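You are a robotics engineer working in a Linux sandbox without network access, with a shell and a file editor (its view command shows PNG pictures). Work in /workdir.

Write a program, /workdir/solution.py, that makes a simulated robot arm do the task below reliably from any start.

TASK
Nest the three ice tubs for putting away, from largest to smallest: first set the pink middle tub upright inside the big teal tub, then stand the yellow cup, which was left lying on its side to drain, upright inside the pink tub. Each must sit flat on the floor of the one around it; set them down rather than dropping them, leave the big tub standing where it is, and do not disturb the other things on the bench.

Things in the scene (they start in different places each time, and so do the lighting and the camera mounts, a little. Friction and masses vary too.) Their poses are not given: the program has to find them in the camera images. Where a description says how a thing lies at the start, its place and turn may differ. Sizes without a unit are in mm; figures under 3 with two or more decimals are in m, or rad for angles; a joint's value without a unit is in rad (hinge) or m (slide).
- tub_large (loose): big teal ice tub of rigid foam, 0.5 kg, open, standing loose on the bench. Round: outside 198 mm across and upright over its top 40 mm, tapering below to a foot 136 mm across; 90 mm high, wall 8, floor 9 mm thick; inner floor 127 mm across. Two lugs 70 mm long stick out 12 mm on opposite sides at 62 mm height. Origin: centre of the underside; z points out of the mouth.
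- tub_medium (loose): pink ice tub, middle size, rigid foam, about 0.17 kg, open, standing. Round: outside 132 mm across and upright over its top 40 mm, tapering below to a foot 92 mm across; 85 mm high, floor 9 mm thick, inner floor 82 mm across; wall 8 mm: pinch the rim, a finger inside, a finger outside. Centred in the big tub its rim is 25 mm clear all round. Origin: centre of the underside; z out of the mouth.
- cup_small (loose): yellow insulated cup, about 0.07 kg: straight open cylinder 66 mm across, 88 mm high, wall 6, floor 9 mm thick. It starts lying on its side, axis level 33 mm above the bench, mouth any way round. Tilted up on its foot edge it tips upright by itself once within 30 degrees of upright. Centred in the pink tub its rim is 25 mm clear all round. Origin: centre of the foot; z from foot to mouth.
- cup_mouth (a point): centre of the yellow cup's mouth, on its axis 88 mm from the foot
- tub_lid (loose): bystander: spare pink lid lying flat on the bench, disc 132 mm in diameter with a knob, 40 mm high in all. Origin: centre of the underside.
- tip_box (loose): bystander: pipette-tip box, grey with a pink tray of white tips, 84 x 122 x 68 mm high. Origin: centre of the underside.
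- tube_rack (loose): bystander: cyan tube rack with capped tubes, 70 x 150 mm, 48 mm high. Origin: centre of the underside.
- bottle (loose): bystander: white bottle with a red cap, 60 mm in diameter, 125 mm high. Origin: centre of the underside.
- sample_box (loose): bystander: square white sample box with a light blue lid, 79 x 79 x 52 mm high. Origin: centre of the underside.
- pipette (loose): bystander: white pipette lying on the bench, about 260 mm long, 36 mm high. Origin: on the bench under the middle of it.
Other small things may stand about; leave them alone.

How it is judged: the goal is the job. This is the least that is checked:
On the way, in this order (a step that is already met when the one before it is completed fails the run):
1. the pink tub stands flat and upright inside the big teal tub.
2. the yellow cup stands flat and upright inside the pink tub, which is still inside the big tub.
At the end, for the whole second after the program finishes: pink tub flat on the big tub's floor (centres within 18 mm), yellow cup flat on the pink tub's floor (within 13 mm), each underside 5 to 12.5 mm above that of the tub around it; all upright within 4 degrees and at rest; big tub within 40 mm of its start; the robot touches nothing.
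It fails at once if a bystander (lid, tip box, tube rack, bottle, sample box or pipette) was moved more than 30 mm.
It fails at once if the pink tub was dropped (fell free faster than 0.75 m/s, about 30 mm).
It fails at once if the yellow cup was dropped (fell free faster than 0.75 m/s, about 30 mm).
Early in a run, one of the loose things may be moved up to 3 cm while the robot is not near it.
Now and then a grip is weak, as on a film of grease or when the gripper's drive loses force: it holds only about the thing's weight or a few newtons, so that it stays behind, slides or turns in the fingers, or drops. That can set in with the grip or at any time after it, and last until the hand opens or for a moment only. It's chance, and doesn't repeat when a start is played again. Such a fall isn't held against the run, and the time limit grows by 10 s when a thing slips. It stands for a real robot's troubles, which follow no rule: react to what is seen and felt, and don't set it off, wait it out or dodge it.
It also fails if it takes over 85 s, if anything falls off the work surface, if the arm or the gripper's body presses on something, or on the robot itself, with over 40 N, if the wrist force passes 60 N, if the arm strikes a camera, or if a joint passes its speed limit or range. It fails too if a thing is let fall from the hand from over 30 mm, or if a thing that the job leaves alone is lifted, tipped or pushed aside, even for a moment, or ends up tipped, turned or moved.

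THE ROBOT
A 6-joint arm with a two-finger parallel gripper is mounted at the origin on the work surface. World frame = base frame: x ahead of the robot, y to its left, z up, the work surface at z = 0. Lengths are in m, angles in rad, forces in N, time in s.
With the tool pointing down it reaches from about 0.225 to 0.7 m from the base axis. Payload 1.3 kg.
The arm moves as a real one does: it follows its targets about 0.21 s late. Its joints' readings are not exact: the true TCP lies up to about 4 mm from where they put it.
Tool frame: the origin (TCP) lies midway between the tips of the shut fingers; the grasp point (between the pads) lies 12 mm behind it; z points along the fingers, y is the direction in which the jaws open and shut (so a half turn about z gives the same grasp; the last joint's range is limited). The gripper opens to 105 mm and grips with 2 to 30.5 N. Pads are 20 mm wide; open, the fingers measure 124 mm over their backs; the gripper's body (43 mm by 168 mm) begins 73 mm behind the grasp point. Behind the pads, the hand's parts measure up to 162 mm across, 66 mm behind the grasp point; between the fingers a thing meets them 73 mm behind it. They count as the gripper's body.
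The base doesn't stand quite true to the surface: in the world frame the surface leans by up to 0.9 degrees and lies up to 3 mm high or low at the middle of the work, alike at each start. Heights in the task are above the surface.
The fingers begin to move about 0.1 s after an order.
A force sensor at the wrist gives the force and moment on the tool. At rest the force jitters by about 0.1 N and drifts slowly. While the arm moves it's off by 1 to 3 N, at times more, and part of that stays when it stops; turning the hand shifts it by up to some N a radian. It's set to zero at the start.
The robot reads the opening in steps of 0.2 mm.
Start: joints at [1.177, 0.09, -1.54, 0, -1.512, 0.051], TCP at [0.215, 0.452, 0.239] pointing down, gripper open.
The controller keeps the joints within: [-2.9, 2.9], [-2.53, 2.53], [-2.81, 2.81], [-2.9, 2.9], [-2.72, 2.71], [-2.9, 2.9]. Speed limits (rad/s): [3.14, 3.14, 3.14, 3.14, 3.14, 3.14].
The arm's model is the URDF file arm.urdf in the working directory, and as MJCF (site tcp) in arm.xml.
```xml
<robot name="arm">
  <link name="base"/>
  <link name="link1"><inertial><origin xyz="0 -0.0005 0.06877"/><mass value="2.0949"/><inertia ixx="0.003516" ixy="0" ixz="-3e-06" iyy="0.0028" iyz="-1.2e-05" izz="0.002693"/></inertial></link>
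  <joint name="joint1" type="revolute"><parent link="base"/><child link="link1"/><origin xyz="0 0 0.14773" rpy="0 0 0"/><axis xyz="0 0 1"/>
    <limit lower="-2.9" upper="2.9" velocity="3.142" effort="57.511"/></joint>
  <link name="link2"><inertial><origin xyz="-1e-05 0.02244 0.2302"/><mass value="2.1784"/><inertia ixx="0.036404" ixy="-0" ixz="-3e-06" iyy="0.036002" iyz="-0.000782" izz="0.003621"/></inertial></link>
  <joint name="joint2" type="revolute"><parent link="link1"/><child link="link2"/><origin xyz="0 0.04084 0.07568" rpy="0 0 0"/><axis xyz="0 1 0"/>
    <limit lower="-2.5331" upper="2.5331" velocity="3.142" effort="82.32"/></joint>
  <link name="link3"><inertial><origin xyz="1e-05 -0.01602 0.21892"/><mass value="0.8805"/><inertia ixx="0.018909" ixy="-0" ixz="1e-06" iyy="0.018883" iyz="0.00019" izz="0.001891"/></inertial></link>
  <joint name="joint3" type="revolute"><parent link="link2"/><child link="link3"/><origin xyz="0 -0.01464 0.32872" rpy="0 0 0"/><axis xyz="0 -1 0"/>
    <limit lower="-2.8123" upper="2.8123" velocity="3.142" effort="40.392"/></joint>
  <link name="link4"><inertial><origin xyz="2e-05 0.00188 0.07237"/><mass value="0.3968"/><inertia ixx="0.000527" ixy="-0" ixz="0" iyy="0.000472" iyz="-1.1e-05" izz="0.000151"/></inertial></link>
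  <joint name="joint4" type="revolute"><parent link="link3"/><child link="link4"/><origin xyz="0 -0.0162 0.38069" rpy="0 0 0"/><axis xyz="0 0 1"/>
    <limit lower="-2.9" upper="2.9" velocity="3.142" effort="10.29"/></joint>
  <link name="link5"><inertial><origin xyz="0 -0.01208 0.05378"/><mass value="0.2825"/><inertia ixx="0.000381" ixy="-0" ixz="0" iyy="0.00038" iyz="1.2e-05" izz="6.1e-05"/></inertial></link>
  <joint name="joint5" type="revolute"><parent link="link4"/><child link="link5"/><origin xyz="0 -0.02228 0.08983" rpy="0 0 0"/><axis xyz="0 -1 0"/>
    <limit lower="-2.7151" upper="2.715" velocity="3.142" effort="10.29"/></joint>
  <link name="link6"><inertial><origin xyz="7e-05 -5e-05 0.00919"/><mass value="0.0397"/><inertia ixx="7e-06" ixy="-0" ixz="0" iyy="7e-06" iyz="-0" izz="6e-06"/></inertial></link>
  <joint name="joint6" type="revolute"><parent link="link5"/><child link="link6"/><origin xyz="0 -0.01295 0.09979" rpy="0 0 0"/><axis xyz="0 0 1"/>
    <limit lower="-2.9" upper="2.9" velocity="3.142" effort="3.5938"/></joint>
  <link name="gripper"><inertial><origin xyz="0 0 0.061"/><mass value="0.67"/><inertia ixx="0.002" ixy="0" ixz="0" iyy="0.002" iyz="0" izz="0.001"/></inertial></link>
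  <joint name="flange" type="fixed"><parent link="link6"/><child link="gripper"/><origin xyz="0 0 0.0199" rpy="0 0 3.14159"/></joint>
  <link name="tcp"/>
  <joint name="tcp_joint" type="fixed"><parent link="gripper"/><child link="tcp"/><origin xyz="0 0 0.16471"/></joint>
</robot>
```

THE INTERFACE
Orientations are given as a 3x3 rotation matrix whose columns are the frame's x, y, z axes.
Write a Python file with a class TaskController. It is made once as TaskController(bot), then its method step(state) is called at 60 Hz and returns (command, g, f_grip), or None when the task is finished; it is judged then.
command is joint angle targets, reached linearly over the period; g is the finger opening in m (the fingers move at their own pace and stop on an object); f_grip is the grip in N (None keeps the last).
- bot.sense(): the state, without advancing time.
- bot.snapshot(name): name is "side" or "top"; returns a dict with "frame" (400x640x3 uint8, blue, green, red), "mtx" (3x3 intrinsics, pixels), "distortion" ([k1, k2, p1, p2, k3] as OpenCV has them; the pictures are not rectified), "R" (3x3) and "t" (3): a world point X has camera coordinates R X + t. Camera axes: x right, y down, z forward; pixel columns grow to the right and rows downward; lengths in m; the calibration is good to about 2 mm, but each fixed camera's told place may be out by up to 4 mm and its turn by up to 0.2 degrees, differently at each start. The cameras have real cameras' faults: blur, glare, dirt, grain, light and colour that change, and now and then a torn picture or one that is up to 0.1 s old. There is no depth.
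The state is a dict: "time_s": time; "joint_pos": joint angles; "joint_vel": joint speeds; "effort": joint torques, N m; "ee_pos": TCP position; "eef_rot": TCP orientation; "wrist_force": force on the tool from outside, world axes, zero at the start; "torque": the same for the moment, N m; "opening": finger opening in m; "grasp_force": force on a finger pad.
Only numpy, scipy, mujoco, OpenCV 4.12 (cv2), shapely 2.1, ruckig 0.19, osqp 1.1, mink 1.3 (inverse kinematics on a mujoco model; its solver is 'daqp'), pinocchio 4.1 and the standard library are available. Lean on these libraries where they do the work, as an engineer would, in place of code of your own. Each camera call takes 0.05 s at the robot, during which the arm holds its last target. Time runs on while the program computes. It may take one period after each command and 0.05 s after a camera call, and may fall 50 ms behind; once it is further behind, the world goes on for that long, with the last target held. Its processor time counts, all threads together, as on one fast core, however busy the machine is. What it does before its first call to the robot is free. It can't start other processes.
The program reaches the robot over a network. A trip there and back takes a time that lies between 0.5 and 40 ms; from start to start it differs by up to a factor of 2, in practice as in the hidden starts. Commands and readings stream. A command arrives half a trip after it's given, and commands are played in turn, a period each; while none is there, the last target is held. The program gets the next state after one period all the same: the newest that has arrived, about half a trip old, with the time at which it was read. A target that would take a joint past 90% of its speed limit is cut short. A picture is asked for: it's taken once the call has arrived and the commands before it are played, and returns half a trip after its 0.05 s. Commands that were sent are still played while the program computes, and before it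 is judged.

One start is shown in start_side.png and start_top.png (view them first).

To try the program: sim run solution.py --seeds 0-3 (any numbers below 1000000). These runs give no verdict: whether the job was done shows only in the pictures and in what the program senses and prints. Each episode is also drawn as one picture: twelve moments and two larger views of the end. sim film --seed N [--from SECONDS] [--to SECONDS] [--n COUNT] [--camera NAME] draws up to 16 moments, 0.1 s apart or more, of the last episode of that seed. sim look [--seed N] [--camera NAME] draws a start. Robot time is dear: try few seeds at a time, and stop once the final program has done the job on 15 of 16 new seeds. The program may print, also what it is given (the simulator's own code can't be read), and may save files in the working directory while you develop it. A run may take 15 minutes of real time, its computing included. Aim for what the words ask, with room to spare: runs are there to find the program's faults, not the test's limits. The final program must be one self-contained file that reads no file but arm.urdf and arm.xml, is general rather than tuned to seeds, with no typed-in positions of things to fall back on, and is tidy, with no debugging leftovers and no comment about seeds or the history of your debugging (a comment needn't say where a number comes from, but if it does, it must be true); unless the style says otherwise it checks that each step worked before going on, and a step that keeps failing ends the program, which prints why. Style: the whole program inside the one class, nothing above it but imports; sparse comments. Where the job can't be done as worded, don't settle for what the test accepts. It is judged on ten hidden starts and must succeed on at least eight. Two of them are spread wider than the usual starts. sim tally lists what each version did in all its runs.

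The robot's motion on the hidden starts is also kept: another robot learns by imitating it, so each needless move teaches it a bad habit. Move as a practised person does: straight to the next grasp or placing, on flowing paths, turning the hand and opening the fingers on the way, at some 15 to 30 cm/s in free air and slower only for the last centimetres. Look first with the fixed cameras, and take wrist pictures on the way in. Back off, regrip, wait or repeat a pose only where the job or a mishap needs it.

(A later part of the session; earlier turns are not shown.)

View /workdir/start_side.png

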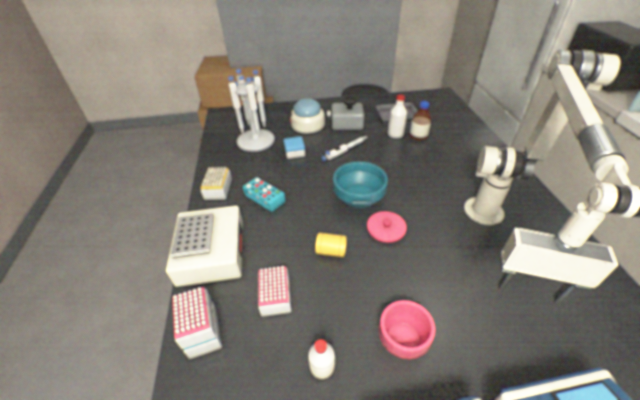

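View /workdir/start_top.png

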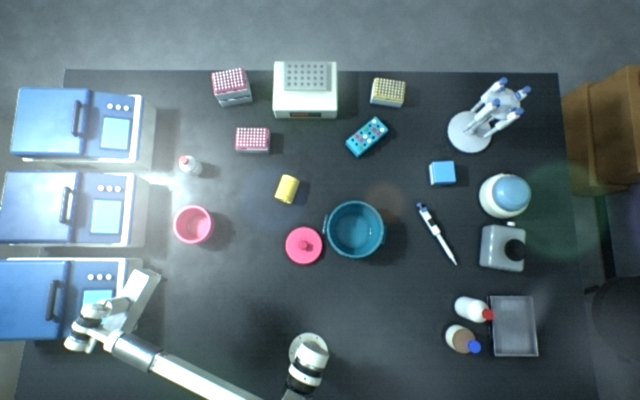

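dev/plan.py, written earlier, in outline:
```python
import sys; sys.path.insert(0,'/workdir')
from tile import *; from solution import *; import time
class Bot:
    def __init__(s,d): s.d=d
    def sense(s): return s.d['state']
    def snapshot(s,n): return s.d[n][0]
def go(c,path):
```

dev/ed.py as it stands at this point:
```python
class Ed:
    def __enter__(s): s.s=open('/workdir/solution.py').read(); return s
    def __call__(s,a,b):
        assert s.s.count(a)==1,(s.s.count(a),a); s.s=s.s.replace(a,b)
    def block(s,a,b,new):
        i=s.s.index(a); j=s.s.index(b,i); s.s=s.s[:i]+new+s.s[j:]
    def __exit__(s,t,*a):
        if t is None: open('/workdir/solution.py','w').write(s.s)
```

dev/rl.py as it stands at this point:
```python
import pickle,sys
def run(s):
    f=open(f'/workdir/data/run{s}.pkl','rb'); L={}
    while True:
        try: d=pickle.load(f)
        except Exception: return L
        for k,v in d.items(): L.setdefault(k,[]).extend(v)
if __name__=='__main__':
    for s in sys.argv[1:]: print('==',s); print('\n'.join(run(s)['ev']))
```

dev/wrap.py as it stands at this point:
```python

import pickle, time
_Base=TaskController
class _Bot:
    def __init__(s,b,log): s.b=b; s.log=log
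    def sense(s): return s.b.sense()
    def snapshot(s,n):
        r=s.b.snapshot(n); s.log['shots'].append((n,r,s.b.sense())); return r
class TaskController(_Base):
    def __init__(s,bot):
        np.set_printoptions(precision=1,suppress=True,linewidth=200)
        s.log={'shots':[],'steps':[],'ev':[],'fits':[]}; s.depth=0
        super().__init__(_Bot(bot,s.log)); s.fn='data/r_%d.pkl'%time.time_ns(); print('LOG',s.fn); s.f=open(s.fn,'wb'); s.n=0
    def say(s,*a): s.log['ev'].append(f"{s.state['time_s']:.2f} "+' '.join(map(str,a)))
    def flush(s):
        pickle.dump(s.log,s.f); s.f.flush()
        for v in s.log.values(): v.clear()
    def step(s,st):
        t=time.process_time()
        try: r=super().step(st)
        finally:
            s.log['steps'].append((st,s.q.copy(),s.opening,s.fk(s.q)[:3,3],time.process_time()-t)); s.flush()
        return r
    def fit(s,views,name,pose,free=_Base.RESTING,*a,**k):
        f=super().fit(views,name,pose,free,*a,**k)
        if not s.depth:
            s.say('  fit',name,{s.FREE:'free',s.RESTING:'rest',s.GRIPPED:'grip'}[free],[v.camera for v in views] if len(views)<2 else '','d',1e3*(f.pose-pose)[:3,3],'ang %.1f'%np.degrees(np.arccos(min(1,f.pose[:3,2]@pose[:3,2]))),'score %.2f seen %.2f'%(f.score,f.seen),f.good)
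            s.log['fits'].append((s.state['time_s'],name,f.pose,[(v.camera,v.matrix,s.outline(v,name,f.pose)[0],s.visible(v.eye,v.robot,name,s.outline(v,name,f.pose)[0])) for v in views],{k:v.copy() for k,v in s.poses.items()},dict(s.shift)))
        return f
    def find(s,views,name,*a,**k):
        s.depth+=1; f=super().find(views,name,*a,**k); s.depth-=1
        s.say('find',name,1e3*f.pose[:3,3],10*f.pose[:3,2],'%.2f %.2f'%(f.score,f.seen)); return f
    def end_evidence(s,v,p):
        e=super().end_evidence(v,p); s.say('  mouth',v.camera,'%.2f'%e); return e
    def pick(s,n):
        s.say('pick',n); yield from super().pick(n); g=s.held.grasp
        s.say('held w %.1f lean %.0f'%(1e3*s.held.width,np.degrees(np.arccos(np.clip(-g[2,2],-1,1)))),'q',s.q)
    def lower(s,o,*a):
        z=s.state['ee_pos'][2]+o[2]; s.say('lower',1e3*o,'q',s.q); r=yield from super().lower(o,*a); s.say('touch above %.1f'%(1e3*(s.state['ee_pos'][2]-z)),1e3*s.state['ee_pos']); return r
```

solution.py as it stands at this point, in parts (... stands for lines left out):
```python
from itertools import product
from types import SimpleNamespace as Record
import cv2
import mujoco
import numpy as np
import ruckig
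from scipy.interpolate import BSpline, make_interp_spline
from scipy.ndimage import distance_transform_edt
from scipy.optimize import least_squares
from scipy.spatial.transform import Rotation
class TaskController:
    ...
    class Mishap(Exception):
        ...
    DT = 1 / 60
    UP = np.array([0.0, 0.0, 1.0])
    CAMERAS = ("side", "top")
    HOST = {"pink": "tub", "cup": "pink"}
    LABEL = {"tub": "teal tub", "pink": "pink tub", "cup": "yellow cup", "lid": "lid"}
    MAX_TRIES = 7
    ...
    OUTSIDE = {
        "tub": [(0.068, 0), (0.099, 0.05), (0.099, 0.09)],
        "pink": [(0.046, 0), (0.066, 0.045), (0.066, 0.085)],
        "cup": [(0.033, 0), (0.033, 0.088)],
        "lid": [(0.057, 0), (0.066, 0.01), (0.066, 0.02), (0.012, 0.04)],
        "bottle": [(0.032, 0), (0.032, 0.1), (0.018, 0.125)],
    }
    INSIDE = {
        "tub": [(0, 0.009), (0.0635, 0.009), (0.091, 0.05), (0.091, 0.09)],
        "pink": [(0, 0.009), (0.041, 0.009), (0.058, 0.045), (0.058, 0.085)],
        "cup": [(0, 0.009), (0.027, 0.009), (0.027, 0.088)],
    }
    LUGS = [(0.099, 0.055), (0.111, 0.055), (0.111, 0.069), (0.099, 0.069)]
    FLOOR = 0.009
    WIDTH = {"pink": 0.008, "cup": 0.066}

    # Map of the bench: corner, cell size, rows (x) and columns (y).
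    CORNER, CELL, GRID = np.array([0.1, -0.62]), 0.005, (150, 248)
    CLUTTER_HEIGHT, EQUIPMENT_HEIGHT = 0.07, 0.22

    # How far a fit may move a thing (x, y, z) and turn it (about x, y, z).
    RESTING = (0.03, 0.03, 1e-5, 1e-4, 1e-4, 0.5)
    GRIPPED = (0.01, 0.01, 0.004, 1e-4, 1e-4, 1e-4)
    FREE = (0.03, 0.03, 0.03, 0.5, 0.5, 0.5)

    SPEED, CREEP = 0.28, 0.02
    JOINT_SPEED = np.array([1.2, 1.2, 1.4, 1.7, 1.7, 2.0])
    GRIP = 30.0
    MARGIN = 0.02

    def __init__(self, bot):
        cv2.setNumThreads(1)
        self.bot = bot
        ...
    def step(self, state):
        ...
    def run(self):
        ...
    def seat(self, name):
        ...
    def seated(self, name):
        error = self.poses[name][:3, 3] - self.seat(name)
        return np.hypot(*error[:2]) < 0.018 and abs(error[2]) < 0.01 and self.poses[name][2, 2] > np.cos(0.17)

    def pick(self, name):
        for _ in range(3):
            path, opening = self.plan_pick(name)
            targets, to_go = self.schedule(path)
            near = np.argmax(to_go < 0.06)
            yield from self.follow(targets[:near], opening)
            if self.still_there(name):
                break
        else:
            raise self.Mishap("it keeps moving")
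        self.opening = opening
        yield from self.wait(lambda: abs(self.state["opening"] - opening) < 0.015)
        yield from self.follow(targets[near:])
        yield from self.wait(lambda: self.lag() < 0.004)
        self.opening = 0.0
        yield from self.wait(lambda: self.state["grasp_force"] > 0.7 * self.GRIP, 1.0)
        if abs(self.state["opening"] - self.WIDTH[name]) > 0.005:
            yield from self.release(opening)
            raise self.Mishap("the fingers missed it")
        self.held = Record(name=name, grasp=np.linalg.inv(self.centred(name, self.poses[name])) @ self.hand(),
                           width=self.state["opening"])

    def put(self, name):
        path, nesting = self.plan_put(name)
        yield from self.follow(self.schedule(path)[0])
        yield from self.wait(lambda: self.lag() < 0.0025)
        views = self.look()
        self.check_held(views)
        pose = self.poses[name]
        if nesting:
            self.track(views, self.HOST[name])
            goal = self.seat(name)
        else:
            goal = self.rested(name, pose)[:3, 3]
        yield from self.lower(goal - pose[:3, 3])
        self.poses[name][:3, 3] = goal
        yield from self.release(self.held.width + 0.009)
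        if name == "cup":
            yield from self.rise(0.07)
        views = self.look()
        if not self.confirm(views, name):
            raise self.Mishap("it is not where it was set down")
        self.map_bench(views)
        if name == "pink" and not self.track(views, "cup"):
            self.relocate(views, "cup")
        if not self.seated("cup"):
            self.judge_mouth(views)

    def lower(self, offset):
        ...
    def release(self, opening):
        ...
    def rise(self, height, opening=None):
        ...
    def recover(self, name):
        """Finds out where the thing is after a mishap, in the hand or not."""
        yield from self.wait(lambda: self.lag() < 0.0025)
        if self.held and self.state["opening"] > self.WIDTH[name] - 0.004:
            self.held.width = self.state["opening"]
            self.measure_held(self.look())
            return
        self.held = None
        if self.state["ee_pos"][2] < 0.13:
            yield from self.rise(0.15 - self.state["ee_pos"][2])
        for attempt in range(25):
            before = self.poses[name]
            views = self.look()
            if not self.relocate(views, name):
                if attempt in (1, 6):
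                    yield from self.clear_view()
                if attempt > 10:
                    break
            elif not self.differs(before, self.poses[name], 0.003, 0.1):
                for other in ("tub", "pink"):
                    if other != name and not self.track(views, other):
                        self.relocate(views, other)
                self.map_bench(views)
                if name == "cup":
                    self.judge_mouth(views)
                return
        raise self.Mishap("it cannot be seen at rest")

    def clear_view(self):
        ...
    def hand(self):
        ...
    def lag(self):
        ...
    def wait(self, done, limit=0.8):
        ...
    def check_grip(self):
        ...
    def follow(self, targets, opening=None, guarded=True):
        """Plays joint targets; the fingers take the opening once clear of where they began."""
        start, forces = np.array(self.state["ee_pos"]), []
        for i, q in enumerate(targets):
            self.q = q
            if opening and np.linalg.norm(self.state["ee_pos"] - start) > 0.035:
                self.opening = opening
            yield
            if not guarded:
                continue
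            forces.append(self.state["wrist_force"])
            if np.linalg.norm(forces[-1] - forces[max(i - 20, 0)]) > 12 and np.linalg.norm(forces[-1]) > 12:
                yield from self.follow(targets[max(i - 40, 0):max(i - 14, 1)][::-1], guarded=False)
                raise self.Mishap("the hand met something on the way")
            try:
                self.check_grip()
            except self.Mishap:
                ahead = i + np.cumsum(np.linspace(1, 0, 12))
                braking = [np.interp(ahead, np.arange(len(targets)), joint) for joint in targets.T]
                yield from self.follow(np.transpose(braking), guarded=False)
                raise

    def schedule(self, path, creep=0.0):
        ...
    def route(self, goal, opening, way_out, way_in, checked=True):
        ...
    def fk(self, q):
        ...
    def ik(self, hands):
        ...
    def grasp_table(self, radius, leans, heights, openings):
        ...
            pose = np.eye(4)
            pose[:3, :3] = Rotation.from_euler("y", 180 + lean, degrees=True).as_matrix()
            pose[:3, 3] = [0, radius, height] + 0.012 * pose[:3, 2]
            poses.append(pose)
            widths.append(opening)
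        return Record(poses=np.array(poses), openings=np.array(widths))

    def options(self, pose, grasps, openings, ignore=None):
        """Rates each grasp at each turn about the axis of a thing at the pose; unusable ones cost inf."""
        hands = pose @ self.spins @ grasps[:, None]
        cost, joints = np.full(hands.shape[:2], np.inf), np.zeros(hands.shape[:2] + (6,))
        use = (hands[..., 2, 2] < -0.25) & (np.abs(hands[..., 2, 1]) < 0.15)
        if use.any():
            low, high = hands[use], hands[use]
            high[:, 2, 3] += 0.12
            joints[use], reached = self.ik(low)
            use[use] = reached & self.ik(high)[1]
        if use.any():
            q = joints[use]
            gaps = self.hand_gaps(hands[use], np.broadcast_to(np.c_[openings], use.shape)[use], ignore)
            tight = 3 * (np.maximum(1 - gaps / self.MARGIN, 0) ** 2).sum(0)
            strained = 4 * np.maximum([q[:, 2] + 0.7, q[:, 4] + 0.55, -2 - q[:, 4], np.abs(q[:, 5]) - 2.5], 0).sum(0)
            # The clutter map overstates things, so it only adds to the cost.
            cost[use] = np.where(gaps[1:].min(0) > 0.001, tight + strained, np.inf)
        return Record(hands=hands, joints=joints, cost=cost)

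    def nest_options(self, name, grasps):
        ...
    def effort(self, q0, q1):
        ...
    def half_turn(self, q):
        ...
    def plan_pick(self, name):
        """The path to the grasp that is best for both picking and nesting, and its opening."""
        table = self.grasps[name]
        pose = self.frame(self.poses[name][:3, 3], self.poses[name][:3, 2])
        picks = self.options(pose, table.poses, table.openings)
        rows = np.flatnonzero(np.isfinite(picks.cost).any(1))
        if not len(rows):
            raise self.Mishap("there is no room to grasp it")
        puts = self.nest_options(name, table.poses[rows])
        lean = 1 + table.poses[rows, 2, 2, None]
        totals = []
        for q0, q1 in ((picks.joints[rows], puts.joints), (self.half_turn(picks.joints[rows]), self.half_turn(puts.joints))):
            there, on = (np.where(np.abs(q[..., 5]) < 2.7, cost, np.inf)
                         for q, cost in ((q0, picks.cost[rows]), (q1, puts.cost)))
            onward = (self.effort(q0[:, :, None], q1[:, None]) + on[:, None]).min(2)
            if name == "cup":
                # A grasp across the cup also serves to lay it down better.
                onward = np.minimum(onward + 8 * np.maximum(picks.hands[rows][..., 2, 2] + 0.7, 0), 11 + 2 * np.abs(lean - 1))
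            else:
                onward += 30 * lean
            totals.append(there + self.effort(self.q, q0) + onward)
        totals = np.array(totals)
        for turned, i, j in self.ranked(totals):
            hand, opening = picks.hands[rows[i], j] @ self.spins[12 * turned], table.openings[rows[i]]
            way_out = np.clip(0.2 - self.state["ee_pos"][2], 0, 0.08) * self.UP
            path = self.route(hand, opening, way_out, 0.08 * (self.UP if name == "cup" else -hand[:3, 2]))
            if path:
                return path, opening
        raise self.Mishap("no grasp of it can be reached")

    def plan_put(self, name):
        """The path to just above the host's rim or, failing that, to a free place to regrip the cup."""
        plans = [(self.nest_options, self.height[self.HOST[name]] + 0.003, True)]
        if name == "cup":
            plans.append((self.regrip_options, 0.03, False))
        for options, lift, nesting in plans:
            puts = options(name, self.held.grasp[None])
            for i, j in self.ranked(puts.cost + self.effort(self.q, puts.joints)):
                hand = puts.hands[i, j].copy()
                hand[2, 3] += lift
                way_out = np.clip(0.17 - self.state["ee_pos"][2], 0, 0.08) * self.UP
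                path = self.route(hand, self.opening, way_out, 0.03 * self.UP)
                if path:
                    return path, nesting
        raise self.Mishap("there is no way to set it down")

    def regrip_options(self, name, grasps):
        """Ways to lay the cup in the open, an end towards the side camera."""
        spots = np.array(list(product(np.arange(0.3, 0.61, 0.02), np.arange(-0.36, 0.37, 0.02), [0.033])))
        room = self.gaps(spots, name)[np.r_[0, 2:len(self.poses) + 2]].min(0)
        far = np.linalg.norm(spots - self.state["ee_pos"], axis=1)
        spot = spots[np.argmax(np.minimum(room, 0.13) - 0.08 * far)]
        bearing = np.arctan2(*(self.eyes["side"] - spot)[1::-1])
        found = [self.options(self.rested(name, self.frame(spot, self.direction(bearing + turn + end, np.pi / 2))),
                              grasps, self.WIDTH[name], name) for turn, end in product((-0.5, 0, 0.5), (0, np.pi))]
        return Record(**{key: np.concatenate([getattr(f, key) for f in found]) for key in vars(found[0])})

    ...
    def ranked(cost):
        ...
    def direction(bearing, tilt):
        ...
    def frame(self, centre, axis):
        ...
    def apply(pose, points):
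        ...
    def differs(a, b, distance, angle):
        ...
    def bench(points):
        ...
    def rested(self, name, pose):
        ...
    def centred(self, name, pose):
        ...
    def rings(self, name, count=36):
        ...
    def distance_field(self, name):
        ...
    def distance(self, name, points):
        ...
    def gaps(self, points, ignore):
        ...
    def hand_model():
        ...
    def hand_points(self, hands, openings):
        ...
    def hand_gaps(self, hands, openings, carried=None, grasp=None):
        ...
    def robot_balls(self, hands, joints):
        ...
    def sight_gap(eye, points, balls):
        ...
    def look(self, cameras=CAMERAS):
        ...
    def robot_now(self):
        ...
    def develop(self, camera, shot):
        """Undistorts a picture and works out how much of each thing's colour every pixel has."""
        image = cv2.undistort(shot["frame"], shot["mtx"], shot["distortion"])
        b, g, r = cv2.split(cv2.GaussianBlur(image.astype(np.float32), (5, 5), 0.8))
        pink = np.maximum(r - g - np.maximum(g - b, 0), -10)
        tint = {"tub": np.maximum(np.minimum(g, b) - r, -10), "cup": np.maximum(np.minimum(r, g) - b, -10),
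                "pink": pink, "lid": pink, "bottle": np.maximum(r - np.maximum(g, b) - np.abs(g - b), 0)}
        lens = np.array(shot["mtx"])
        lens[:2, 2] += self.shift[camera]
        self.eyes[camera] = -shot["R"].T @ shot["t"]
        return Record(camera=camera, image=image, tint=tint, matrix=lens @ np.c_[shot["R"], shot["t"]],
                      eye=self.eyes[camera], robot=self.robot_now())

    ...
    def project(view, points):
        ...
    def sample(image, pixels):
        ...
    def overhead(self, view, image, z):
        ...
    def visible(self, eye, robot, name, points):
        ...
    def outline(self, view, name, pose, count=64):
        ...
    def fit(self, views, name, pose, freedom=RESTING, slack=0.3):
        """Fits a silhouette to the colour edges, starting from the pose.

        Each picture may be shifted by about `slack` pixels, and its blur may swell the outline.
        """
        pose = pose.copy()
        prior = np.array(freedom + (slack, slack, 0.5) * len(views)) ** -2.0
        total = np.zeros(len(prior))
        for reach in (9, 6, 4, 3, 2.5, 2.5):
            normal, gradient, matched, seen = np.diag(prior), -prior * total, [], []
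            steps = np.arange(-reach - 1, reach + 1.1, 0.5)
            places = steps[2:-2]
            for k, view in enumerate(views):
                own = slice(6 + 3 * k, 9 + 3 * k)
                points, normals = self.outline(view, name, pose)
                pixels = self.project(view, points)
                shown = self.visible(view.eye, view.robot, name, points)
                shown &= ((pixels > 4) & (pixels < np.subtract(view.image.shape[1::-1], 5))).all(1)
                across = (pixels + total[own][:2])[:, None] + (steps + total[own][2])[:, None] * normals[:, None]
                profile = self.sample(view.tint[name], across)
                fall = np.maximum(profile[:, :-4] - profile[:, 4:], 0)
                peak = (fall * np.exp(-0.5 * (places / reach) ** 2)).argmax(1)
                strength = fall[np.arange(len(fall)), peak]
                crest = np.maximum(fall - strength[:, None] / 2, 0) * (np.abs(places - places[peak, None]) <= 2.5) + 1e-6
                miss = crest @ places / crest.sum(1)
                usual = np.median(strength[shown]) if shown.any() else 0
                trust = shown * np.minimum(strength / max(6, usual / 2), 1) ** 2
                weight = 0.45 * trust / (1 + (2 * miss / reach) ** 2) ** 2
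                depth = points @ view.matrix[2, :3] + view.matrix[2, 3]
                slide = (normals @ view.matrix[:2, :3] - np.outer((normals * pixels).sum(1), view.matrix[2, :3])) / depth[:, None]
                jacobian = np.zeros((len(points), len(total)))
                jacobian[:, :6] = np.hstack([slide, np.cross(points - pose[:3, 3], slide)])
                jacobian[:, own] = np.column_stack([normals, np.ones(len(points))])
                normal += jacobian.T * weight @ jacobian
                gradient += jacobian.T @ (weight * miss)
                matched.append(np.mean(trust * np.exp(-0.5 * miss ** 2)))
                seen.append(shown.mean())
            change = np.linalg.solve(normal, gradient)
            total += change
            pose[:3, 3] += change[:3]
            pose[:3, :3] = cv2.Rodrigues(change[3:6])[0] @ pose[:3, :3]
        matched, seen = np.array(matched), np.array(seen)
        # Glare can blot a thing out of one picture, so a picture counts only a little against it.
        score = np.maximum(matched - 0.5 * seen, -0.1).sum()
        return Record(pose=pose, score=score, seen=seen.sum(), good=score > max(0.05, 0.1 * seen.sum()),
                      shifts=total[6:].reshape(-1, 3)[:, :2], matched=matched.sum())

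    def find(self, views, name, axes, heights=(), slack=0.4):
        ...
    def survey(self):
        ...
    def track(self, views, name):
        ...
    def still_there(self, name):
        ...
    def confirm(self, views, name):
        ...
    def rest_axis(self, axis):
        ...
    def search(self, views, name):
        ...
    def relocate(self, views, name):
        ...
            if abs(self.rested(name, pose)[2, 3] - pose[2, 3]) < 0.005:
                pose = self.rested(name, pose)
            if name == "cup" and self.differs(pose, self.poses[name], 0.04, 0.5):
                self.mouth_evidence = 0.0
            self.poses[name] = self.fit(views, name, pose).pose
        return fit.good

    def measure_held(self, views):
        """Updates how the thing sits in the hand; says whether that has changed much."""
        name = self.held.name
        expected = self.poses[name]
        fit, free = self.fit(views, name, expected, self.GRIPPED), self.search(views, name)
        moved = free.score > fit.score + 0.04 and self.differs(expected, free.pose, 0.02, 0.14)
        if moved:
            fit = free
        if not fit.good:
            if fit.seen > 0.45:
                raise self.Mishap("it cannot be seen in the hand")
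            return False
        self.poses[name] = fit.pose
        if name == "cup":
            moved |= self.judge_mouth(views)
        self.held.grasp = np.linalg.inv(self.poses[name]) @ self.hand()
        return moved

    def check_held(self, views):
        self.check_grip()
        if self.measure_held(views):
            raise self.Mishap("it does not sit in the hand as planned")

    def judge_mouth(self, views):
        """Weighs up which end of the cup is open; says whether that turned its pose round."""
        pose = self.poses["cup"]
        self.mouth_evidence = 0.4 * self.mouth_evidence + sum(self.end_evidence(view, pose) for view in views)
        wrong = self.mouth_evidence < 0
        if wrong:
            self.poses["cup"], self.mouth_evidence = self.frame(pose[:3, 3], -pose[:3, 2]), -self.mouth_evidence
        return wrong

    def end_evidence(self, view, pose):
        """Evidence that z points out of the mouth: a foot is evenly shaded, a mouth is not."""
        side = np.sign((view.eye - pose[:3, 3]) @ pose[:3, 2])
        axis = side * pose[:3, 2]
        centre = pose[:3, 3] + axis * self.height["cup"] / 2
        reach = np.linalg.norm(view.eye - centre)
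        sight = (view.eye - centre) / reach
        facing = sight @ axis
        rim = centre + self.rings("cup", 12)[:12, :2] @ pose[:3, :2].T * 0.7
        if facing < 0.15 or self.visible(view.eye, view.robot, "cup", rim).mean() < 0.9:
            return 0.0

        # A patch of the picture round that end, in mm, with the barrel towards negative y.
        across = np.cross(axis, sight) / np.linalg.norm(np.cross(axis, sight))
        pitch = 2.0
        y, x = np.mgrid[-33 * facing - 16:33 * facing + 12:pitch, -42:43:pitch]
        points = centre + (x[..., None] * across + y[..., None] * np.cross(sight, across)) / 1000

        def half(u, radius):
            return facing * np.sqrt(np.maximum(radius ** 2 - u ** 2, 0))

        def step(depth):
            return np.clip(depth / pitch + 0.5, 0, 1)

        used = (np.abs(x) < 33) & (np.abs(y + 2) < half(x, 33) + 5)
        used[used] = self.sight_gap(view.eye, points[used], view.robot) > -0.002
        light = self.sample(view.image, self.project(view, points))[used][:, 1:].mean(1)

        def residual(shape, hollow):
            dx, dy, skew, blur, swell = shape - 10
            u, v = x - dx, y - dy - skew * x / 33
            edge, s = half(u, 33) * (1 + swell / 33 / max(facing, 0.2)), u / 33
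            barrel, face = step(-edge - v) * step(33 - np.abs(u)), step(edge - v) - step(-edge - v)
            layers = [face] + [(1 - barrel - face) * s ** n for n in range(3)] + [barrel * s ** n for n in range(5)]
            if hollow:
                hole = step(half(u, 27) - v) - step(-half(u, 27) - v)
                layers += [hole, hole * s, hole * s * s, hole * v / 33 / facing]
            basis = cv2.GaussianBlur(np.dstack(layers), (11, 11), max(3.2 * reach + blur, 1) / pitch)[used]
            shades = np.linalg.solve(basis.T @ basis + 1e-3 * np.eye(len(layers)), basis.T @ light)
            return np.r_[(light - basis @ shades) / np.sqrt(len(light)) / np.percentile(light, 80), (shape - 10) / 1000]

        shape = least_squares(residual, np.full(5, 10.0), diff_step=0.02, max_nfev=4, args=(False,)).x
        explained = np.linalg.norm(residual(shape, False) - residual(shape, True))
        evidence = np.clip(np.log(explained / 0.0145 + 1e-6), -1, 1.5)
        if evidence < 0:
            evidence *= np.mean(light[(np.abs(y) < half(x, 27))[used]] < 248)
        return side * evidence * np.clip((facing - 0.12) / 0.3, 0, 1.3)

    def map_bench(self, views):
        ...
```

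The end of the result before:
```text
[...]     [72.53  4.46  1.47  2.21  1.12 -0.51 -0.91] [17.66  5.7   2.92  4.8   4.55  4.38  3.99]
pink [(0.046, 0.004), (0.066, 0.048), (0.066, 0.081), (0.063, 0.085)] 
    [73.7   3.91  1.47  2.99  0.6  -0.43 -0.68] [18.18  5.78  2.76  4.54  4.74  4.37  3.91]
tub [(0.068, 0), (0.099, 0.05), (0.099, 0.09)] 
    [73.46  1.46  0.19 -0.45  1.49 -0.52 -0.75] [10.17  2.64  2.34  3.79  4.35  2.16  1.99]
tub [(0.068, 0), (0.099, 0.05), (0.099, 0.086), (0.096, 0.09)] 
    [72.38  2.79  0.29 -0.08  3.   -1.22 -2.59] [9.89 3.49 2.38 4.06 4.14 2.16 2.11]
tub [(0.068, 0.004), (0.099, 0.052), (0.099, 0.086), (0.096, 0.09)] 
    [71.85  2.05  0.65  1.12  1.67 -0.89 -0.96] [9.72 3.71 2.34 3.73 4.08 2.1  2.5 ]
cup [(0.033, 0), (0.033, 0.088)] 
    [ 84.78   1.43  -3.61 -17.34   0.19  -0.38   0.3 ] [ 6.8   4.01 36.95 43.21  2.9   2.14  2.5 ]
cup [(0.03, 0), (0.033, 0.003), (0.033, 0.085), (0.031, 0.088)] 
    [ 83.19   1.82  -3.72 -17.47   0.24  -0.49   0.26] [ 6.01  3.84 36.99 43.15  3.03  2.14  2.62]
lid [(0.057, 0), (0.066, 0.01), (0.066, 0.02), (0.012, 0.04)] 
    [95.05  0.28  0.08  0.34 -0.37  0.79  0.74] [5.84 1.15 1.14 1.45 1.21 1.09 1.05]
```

```bash
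cd /workdir; cat > dev/prof2.py <<'E'
from plan import *
import inspect,textwrap,solution
C=[]
for s in range(0,40):
    c=TaskController(Bot(load(s))); c.survey(); C.append(c)
SRC={k:textwrap.dedent(inspect.getsource(getattr(TaskController,k))) for k in('fit','develop')}
def variant(label,*rep):
    for k,src in SRC.items():
        for a,b in rep: src=src.replace(a,b)
        g=dict(vars(solution),RESTING=TaskController.RESTING); exec(src,g); setattr(TaskController,k,g[k])
    print(label); V=[c.look() for c in C]
    for n in('pink','tub','cup'):
        R=[]
        for c,v in zip(C,V):
            g=c.fit(v,n,c.poses[n]); f=c.fit(v,n,g.pose,c.FREE); a=c.fit(v[:1],n,g.pose); b=c.fit(v[1:],n,g.pose)
            l=(c.fit(v[:1],'lid',c.poses['lid']).pose-c.fit(v[1:],'lid',c.poses['lid']).pose)
            R.append([g.score*100,np.degrees(np.arccos(f.pose[:3,2]@g.pose[:3,2])),1e3*(f.pose-g.pose)[2,3],*(1e3*(a.pose-b.pose-l)[:2,3])])
        R=np.array(R); print('   ',n,'mean',R.mean(0),'std',R.std(0),'min score %.0f max tilt %.0f'%(R[:,0].min(),R[:,1].max()))
variant('base')
P="profile = self.sample(view.tint[name], across)"
variant('rel',("peak = (fall *","peak = (fall / (np.maximum(profile[:,4:],0)+20) *"))
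variant('asinh',(P,"profile = 25*np.arcsinh(self.sample(view.tint[name], across)/25)"),("slack, 0.5)","slack, 1.0)"))
K="pink = np.maximum(r - g - np.maximum(g - b, 0), -10)"
for gain in(1,2,4):
  variant(f'boost{gain}',("    lens = np.array",f"    boost=1+{gain}*np.clip((np.maximum(np.maximum(r,g),b)-225)/30,0,1)*np.clip(np.minimum(np.minimum(r,g),b)/255,0,1)**2\n    tint={{k:t*boost for k,t in tint.items()}}\n    lens = np.array"))
variant('lumadd',(P,P+"\n            lum=self.sample(view.image,across).max(2).astype(float); hue=np.maximum.accumulate(profile[:,::-1],1)[:,::-1]; profile=0.5*profile+0.3*np.cumsum((-np.diff(lum,axis=1,append=lum[:,-1:])*np.clip(hue/40,0,1))[:,::-1],1)[:,::-1]"))
variant('clipmed',(P,P+"\n            profile=np.minimum(profile,max(15,.7*np.median(profile.max(1))))"))
variant('runmax',(P,P+"\n            profile=np.maximum.accumulate(profile[:,::-1],1)[:,::-1]"))
E
OMP_NUM_THREADS=1 python dev/prof2.py
```

```text
base
    pink mean [68.13  4.86 -0.03 -1.55 -0.81] std [19.29  2.87  4.51  4.63  4.03] min score 17 max tilt 13
    tub mean [70.88  3.72  2.17 -1.29 -1.34] std [10.17  2.65  4.35  2.71  2.43] min score 37 max tilt 12
    cup mean [83.76  3.35  0.28 -1.33 -0.75] std [6.8  2.68 2.97 2.25 3.  ] min score 65 max tilt 11
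rel
    pink mean [77.01  5.03  1.   -1.68 -1.18] std [19.55  2.51  3.75  3.52  2.45] min score 8 max tilt 14
    tub mean [72.34  2.96  1.14 -1.61 -0.86] std [9.1  1.93 3.28 1.82 2.33] min score 37 max tilt 8
    cup mean [85.54  2.77  0.34 -1.26 -0.76] std [5.95 2.24 2.78 1.95 2.6 ] min score 72 max tilt 10
asinh
    pink mean [79.55  4.71  0.65 -1.8  -1.53] std [18.44  2.91  3.66  3.54  2.59] min score 23 max tilt 16
    tub mean [69.85  3.34  1.5  -1.77 -1.43] std [9.61 2.09 3.49 1.81 2.48] min score 35 max tilt 8
    cup mean [87.74  1.98  0.31 -1.43 -0.97] std [4.68 1.59 2.37 1.68 2.3 ] min score 75 max tilt 7
boost1
    pink mean [77.09  4.75 -1.02 -1.28 -0.66] std [15.07  2.45  3.68  3.31  3.05] min score 28 max tilt 10
    tub mean [72.16  3.8   1.97 -1.72 -1.26] std [8.04 2.74 4.36 1.94 2.41] min score 52 max tilt 13
    cup mean [86.76  2.61 -0.73 -0.66 -0.5 ] std [6.12 2.2  2.72 2.2  2.67] min score 73 max tilt 11
boost2
    pink mean [72.4   6.03 -0.08 -1.94 -0.45] std [13.41  3.59  4.49  3.13  2.66] min score 33 max tilt 17
    tub mean [71.7   3.92  1.93 -1.44 -1.02] std [8.62 2.93 4.36 1.6  2.25] min score 44 max tilt 13
    cup mean [80.88  2.83 -0.85 -0.04 -0.38] std [6.39 2.69 3.28 2.65 2.63] min score 60 max tilt 13
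boost4
    pink mean [64.08  6.77  0.65 -1.82  0.04] std [15.2   3.85  5.52  3.13  3.47] min score 30 max tilt 17
    tub mean [71.04  4.09  1.97 -0.97 -0.36] std [9.27 3.02 4.42 1.67 2.43] min score 41 max tilt 13
    cup mean [64.9   3.8  -0.55 -0.27 -0.03] std [13.4   3.62  4.37  3.    4.  ] min score 26 max tilt 14
lumadd
    pink mean [70.19  4.83  1.96 -2.08 -1.11] std [15.69  3.05  3.32  3.05  2.65] min score 19 max tilt 13
    tub mean [66.54  6.53  7.57 -1.66 -2.9 ] std [10.11  4.12  6.11  1.3   3.09] min score 34 max tilt 15
    cup mean [84.01  2.29  0.6  -1.14 -0.81] std [8.51 1.79 2.73 2.   2.67] min score 67 max tilt 8
clipmed
    pink mean [72.95  4.6   2.14 -2.01 -2.38] std [15.99  2.67  3.59  3.01  2.74] min score 24 max tilt 12
    tub mean [60.95  3.56  3.1  -1.63 -2.37] std [10.02  2.25  3.82  1.78  2.39] min score 23 max tilt 11
    cup mean [81.48  3.01  1.08 -1.52 -1.59] std [5.9  2.22 2.36 1.56 2.26] min score 69 max tilt 10
runmax
    pink mean [67.87  5.04  0.18 -1.62 -0.79] std [19.7   2.86  4.79  4.63  4.08] min score 11 max tilt 12
    tub mean [70.47  3.77  2.26 -1.25 -1.37] std [10.53  2.65  4.35  2.69  2.47] min score 35 max tilt 12
    cup mean [83.78  3.3   0.3  -1.31 -0.73] std [6.79 2.69 3.02 2.26 2.99] min score 65 max tilt 11
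```

```bash
cd /workdir/dev; python - <<'E'
from ed import Ed
with Ed() as r:
    r("""                profile = self.sample(view.tint[name], across)
""","""                colours = self.sample(view.image, across) / 255
                bleached = np.clip((colours.max(2) - 0.88) / 0.12, 0, 1) * colours.min(2) ** 2
                profile = 25 * np.arcsinh(self.sample(view.tint[name], across) * (1 + bleached) / 25)
""")
    r("(slack, slack, 0.5)","(slack, slack, 1.0)")
    r("""    # How far a fit may move a thing (x, y, z) and turn it (about x, y, z).
""","""    # How far a fit may move a thing and turn it: along and about x, y, z of the world, or of the hand.
""")
    r("    GRIPPED = (0.01, 0.01, 0.004, 1e-4, 1e-4, 1e-4)\n","")
    r("""0.5, 0.5, 0.5)
""","""0.5, 0.5, 0.5)
    GRIPPED = (0.004, 0.004, 0.004, 1e-4, 1e-4, 1e-4)
    SLIPPED = (0.03, 0.004, 0.03, 1e-4, 0.5, 1e-4)
""")
    r("""        total = np.zeros(len(prior))
""","""        total = np.zeros(len(prior))
        axes = self.hand()[:3, :3] if freedom in (self.GRIPPED, self.SLIPPED) else np.eye(3)
""")
    r("np.hstack([slide, np.cross(points - pose[:3, 3], slide)])","np.hstack([slide @ axes, np.cross(points - pose[:3, 3], slide) @ axes])")
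    r("+= change[:3]","+= axes @ change[:3]"); r("Rodrigues(change[3:6])","Rodrigues(axes @ change[3:6])")
    r.block("    def measure_held","    def check_held",'''    def measure_held(self, views):
        """Updates how the thing sits in the hand; says whether that has changed much."""
        name, hand = self.held.name, self.hand()
        expected = self.poses[name]
        fit = self.fit(views, name, expected, self.GRIPPED)
        rivals = [self.fit(views, name, expected, self.SLIPPED)]
        if rivals[0].score < 0.25 * rivals[0].seen:
            pads = hand[:3, 3] - 0.012 * hand[:3, 2]
            for angle in (-1.6, -1.2, -0.8, -0.4, 0.4, 0.8, 1.2, 1.6):
                turn = Rotation.from_rotvec(angle * hand[:3, 1])
                swung = self.frame(pads + turn.apply(expected[:3, 3] - pads), turn.apply(expected[:3, 2]))
                rivals.append(self.fit(views, name, swung, self.SLIPPED))
        if self.held.width > self.WIDTH[name] + 0.003 or not any(rival.good for rival in rivals):
            rivals.append(self.search(views, name))
        rival = max(rivals, key=lambda rival: rival.score)
        moved = rival.good and rival.score > fit.score + 0.04 and self.differs(fit.pose, rival.pose, 0.008, 0.1)
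        if not moved and not fit.good:
            if fit.seen > 0.45:
                raise self.Mishap("it cannot be seen in the hand")
            return False
        self.poses[name] = rival.pose if moved else fit.pose
        if name == "cup":
            moved |= self.judge_mouth(views)
        self.held.grasp = np.linalg.inv(self.poses[name]) @ hand
        return moved

''')
    r.block("    def end_evidence","        def half(u",'''    def end_evidence(self, view, pose):
        """Evidence that z points out of the mouth, from the end that faces the camera."""
        side = np.sign((view.eye - pose[:3, 3]) @ pose[:3, 2])
        end = self.frame(pose[:3, 3] + side * pose[:3, 2] * self.height["cup"] / 2, side * pose[:3, 2])
        facing = (view.eye - end[:3, 3]) @ end[:3, 2] / np.linalg.norm(view.eye - end[:3, 3])
        circles = self.apply(end, np.linspace(0.1, 1, 10)[:, None, None] * self.rings("cup", 24)[:24] * [1, 1, 0])
        shown = self.visible(view.eye, view.robot, "cup", circles.reshape(-1, 3)).reshape(10, 24)
        if facing < 0.15 or shown[:8].mean() < 0.7:
            return 0.0
        if facing < 0.85:
            return side * self.uneven_shading(view, end, facing) * np.clip((facing - 0.12) / 0.3, 0, 1.3)
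        # Seen head on, a mouth is a dark core in a ring of light.
        light = self.sample(view.image, self.project(view, circles)).mean(2)
        core, ring = np.percentile(light[:7][shown[:7]], 10), np.percentile(light[6:].max(0), 20)
        return side * np.clip(2 * np.log(max(1 - core / ring, 0.01) / 0.12), -2, 2) * (core < 250)

    def uneven_shading(self, view, end, facing):
        """Above zero if a hollow explains an obliquely seen end of the cup much better than a flat disc."""
        # A patch of the picture round that end, in mm, with the barrel towards negative y.
        reach = np.linalg.norm(view.eye - end[:3, 3])
        sight = (view.eye - end[:3, 3]) / reach
        across = np.cross(end[:3, 2], sight) / np.sqrt(1 - facing ** 2)
        pitch = 2.0
        y, x = np.mgrid[-33 * facing - 16:33 * facing + 12:pitch, -42:43:pitch]
        points = end[:3, 3] + (x[..., None] * across + y[..., None] * np.cross(sight, across)) / 1000

''')
    r("self.sight_gap(view.eye, points[used], view.robot) > -0.002","self.visible(view.eye, view.robot, \"cup\", points[used])")
    r("        return side * evidence * np.clip((facing - 0.12) / 0.3, 0, 1.3)","        return evidence")
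    # clearances
    r("openings, ignore=None):\n        \"\"\"Rates","openings, carried=None):\n        \"\"\"Rates")
    r("< 0.15)\n        if use.any()","< (0.8 if carried else 0.15))\n        if use.any()")
    r("use.shape)[use], ignore)","use.shape)[use], carried)")
    r("gaps[1:].min(0) > 0.001,","gaps[1:].min(0) > (0.002 if carried else 0.0065),")
    r("np.hypot(*error[:2]) < 0.018","np.hypot(*error[:2]) < 0.025")
    r("""            self.track(views, self.HOST[name])
""","""            self.track(views, "tub")
            if name == "cup":
                self.track(views, "pink")
""")
    # approach
    r.block("        for _ in range(3):\n            path, opening","        self.opening = opening\n        yield from self.wait(lambda: abs","""        path, opening = self.plan_pick(name)
        targets, to_go = self.schedule(path)
        near = np.argmax(to_go < min(0.06, to_go[0] / 2))
        yield from self.follow(targets[:near], opening)
        if to_go[0] > 0.15 and not self.still_there(name):
            path, opening = self.plan_pick(name)
            targets, near = self.schedule(path)[0], 0
""")
    r.block("            way_out = np.clip(0.2 -","            if path:\n                return path, opening","""            path = self.route(hand, opening, *self.ways(name, hand))
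""")
    r("    def plan_put(self","""    def ways(self, name, goal):
        \"\"\"The straight stretches by which the empty hand leaves its place and comes to a grasp.\"\"\"
        hand = self.fk(self.q)
        offset = hand[:3, 3] - goal[:3, 3]
        back = self.UP if name == "cup" else -goal[:3, 2]
        if np.hypot(*offset[:2]) < 0.09 and abs(offset @ goal[:3, 1]) < 0.04 and hand[:3, 1] @ goal[:3, 1] > 0.85:
            return 0 * self.UP, np.clip(0.9 * offset @ back, 0, 0.08) * back
        return np.clip(0.19 - hand[2, 3], 0, 0.08) * self.UP, 0.08 * back

    def plan_put(self""")
    r.block("        plans = [(self.nest","            puts = options(name","""        above_rim = self.height[self.HOST[name]] + 0.003
        for options, lift, nesting in (self.nest_options, above_rim, True), (self.regrip_options, 0.03, False):
""")
    r("to a free place to regrip the cup.","to a free place for a regrip.")
    r.block('        """Ways to lay the cup',"        spots =",'''        """Ways to set a thing in the open: the tub upright, the cup lying with an end to the side camera."""
''')
    r.block("        found = [self.options(self.rested","        return Record(**","""        axes = [self.direction(bearing + turn + end, np.pi / 2) for turn, end in product((-0.4, 0, 0.4), (0, np.pi))]
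        found = [self.options(self.rested(name, self.frame(spot, axis)), grasps, self.WIDTH[name], name)
                 for axis in (axes if name == "cup" else [self.UP])]
""")
    r("""        yield from self.release(self.held.width + 0.009)
        if name == "cup":
""","""        yield from self.release(self.held.width + (0.009 if nesting else 0.03))
        if self.seated("cup"):
""")
    r("""        if not self.seated("cup"):
            self.judge_mouth(views)
""","""        self.judge_mouth(views)
""")
E
sed -i "s/s.GRIPPED:'grip'/s.GRIPPED:'grip',s.SLIPPED:'slip'/" wrap.py
sed -i '/^P="profile/,$d' prof2.py; cd ..; OMP_NUM_THREADS=1 python dev/prof2.py
cat > dev/replay.py <<'E'
from plan import *; from rl import run
def scenes(s,name):
    L=run(s); done=set()
    for t,n,pose,vs,poses,shift in L['fits']:
        if n!=name or t in done or len(vs)<2: continue
        done.add(t); sh={cam:min((x for x in L['shots'] if x[0]==cam),key=lambda x:abs(x[2]['time_s']-t+.02)) for cam in('side','top')}
        c=TaskController(Bot({'state':sh['top'][2],'side':[sh['side'][1]],'top':[sh['top'][1]]})); c.shift=shift; c.poses=poses
        yield t,c,c.look(),pose
if __name__=='__main__':
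  for s in sys.argv[1:]:
    for t,c,v,pose in scenes(s,'cup'):
        if abs(pose[2,2])>.8: print(s,round(t,1),pose[2,2].round(1),np.array([c.end_evidence(w,pose) for w in v]))
E
python dev/replay.py 2 3 5 8 24; OMP_NUM_THREADS=1 python dev/plan.py | sed 's/| pink[^|]*//'
```

```text
base
    pink mean [83.57  3.98  0.53 -1.85 -1.6 ] std [14.89  1.74  3.05  2.83  2.3 ] min score 25 max tilt 7
    tub mean [70.46  3.33  1.41 -1.96 -1.43] std [8.97 2.19 3.16 1.73 2.34] min score 44 max tilt 10
    cup mean [88.62  1.9  -0.04 -1.41 -0.79] std [4.23 1.6  2.08 1.76 2.03] min score 77 max tilt 6
2 12.9 1.0 [0.24 2.  ]
2 15.4 1.0 [0.29 2.  ]
3 15.0 1.0 [1.95 2.  ]
3 18.1 1.0 [1.77 1.95]
5 14.9 1.0 [ 0. -2.]
5 15.0 -1.0 [0. 2.]
5 24.2 1.0 [-0.05  2.  ]
5 26.7 1.0 [-0.1  2. ]
8 14.2 1.0 [-0.14 -2.  ]
8 16.6 1.0 [0.   0.94]
24 12.1 1.0 [0.48 2.  ]
24 14.5 1.0 [0.53 2.  ]
24 19.8 1.0 [0.22 0.  ]
0 True 0.30 MM 0.24 | cup 2.2s/z0.14 op0.096 lean45 gap61 2.2s/z0.21  cpu0.03,0.01 gap13 [ 0.96 -0.81  1.53]
1 True 0.29 MM 0.44 | cup 2.7s/z0.14 op0.096 lean45 gap59 2.5s/z0.20  cpu0.03,0.01 gap13 [ 0.71 -1.65 -2.07]
2 True 0.32 FF 1.30 | cup 2.0s/z0.14 op0.096 lean67 gap21 2.5s/z0.21  cpu0.02,0.01 gap4 [ 1.17 -1.43 -2.25]
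3 True 0.29 MM 1.95 | cup 2.0s/z0.14 op0.096 lean52 gap18 1.9s/z0.20  cpu0.02,0.01 gap12 [ 0.87 -1.5  -2.04]
4 True 0.31 FF 1.30 | cup 2.4s/z0.14 op0.096 lean45 gap86 2.3s/z0.21  cpu0.03,0.01 gap13 [ 0.95 -0.72 -1.49]
5 True 0.28 ?F 0.04 | cup 2.7s/z0.14 op0.096 lean60 gap41 2.7s/z0.21  cpu0.03,0.01 gap8 [-1.69 -0.71 -0.9 ]
6 True 0.27 ?F 0.00 | cup 3.4s/z0.14 op0.096 lean45 gap93 3.4s/z0.20  cpu0.04,0.01 gap13 [ 0.81 -1.32  1.17]
7 True 0.36 ?F 0.09 | cup 2.3s/z0.14 op0.096 lean90 gap44 1.3s/z0.10 REGRIP cpu0.01,0.01 gap20 | cup 0.9s/z0.04 op0.096 lean45 gap44 2.2s/z0.21  cpu0.02,0.01 gap13 [ 0.78 -1.47 -1.88]
8 True 0.33 MF 0.77 | cup 1.9s/z0.14 op0.096 lean60 gap17 2.0s/z0.22  cpu0.02,0.01 gap8 [-1.22 -1.17  2.24]
9 True 0.29 FF 1.01 | cup 2.1s/z0.14 op0.096 lean45 gap78 2.4s/z0.21  cpu0.02,0.01 gap13 [ 0.87 -1.15 -1.84]
10 True 0.29 MM 1.08 | cup 2.0s/z0.14 op0.096 lean45 gap16 1.9s/z0.21  cpu0.03,0.01 gap13 [ 0.49 -1.78 -2.48]
11 True 0.30 FF 0.42 | cup 2.0s/z0.14 op0.096 lean60 gap13 2.0s/z0.21  cpu0.03,0.01 gap8 [-1.06 -1.34 -0.79]
12 True 0.31 ?M 0.01 | cup 2.5s/z0.14 op0.096 lean60 gap83 2.2s/z0.21  cpu0.03,0.01 gap8 [ 1.1  -1.33  1.16]
13 True 0.31 MM 1.61 | cup 2.0s/z0.14 op0.096 lean45 gap45 2.1s/z0.21  cpu0.03,0.01 gap13 [ 0.54 -1.77  0.74]
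14 True 0.31 FF 0.25 | cup 2.1s/z0.14 op0.096 lean45 gap32 2.1s/z0.21  cpu0.03,0.01 gap13 [-1.07 -0.67 -1.48]
15 True 0.32 ?F 0.05 | cup 2.0s/z0.14 op0.096 lean60 gap97 2.1s/z0.21  cpu0.03,0.01 gap8 [-1.27 -1.12 -0.9 ]
16 True 0.35 FF 0.25 | cup 1.8s/z0.14 op0.096 lean52 gap20 2.2s/z0.21  cpu0.03,0.01 gap12 [ 0.72 -1.68 -2.3 ]
17 True 0.30 ?F 0.14 | cup 2.0s/z0.14 op0.096 lean52 gap22 2.2s/z0.21  cpu0.04,0.01 gap12 [ 0.95 -1.32 -2.  ]
18 True 0.38 MM 0.37 | cup 2.2s/z0.14 op0.096 lean60 gap11 2.2s/z0.21  cpu0.01,0.01 gap8 [ 0.78 -1.93 -2.27]
19 True 0.27 ?M 0.00 | cup 2.5s/z0.14 op0.096 lean45 gap30 2.5s/z0.20  cpu0.03,0.01 gap13 [-1.04 -0.73  1.69]
20 True 0.37 FF 1.00 | cup 1.8s/z0.14 op0.096 lean52 gap25 2.2s/z0.21  cpu0.03,0.01 gap12 [ 1.1  -0.99  1.25]
21 True 0.31 FF 0.33 | cup 3.9s/z0.14 op0.096 lean52 gap17 3.6s/z0.20  cpu0.03,0.01 gap12 [-0.57 -1.87  2.47]
22 True 0.28 FF 0.36 | cup 3.5s/z0.14 op0.096 lean60 gap168 3.3s/z0.20  cpu0.03,0.01 gap8 [-1.4  -0.98 -0.9 ]
23 True 0.30 FF 1.47 | cup 2.7s/z0.14 op0.096 lean90 gap67 1.2s/z0.10 REGRIP cpu0.01,0.01 gap20 | cup 0.9s/z0.04 op0.096 lean67 gap11 2.5s/z0.21  cpu0.01,0.01 gap4 [-1.15 -1.49 -1.05]
24 True 0.29 MM 1.69 | cup 2.0s/z0.14 op0.096 lean90 gap40 1.2s/z0.10 REGRIP cpu0.01,0.01 gap20 | cup 1.1s/z0.07 op0.096 lean60 gap23 2.0s/z0.21  cpu0.03,0.01 gap8 [ 1.13 -1.28  1.12]
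25 True 0.28 FF 1.03 | cup 2.2s/z0.14 op0.096 lean45 gap57 2.2s/z0.21  cpu0.02,0.01 gap13 [ 0.9  -0.95 -1.61]
26 True 0.28 MM 1.28 | cup 2.6s/z0.14 op0.096 lean45 gap91 2.4s/z0.20  cpu0.03,0.01 gap13 [ 0.81 -1.32 -1.94]
27 True 0.27 FF 1.14 | cup 2.9s/z0.14 op0.096 lean67 gap18 2.8s/z0.20  cpu0.02,0.01 gap4 [ 1.24 -1.33  1.03]
28 True 0.25 ?M 0.00 | cup 2.6s/z0.14 op0.096 lean60 gap46 2.4s/z0.20  cpu0.02,0.01 gap8 [ 0.83 -1.9  -2.2 ]
29 True 0.27 MM 1.42 | cup 2.3s/z0.14 op0.096 lean45 gap89 2.2s/z0.20  cpu0.03,0.01 gap13 [ 0.74 -1.45 -2.12]
30 True 0.28 FF 0.35 | cup 3.5s/z0.14 op0.096 lean60 gap91 3.4s/z0.20  cpu0.03,0.01 gap8 [-0.68 -1.83 -0.67]
31 True 0.31 FF 0.01 | cup 2.4s/z0.14 op0.096 lean90 gap49 1.3s/z0.10 REGRIP cpu0.01,0.01 gap20 | cup 0.9s/z0.04 op0.096 lean45 gap29 2.2s/z0.21  cpu0.02,0.01 gap13 [ 0.83 -1.28 -1.8 ]
32 True 0.30 MM 0.27 | cup 1.9s/z0.14 op0.096 lean45 gap27 2.0s/z0.21  cpu0.02,0.01 gap13 [ 0.7  -1.55 -2.15]
33 True 0.29 FF 1.30 | cup 2.2s/z0.14 op0.096 lean52 gap39 2.2s/z0.21  cpu0.03,0.01 gap12 [-0.58 -1.8   2.48]
34 True 0.28 MM 0.78 | cup 2.0s/z0.14 op0.096 lean52 gap64 2.2s/z0.21  cpu0.02,0.01 gap12 [ 0.73 -1.7  -2.27]
35 True 0.29 FF 0.84 | cup 3.5s/z0.14 op0.096 lean45 gap135 3.3s/z0.20  cpu0.03,0.01 gap13 [ 0.91 -0.87 -1.55]
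36 True 0.28 MM 1.95 | cup 2.8s/z0.14 op0.096 lean45 gap50 2.6s/z0.20  cpu0.03,0.01 gap13 [ 0.62 -1.63 -2.3 ]
37 True 0.30 MM 1.88 | cup 2.5s/z0.14 op0.096 lean45 gap90 2.2s/z0.20  cpu0.03,0.01 gap13 [ 0.82 -1.29  1.36]
38 True 0.28 FF 0.52 | cup 2.0s/z0.14 op0.096 lean45 gap16 2.1s/z0.21  cpu0.02,0.01 gap13 [ 0.84 -1.18 -1.68]
39 True 0.30 MM 0.58 | cup 3.5s/z0.14 op0.096 lean45 gap122 3.4s/z0.19  cpu0.03,0.01 gap13 [ 0.94 -0.63 -1.42]
```

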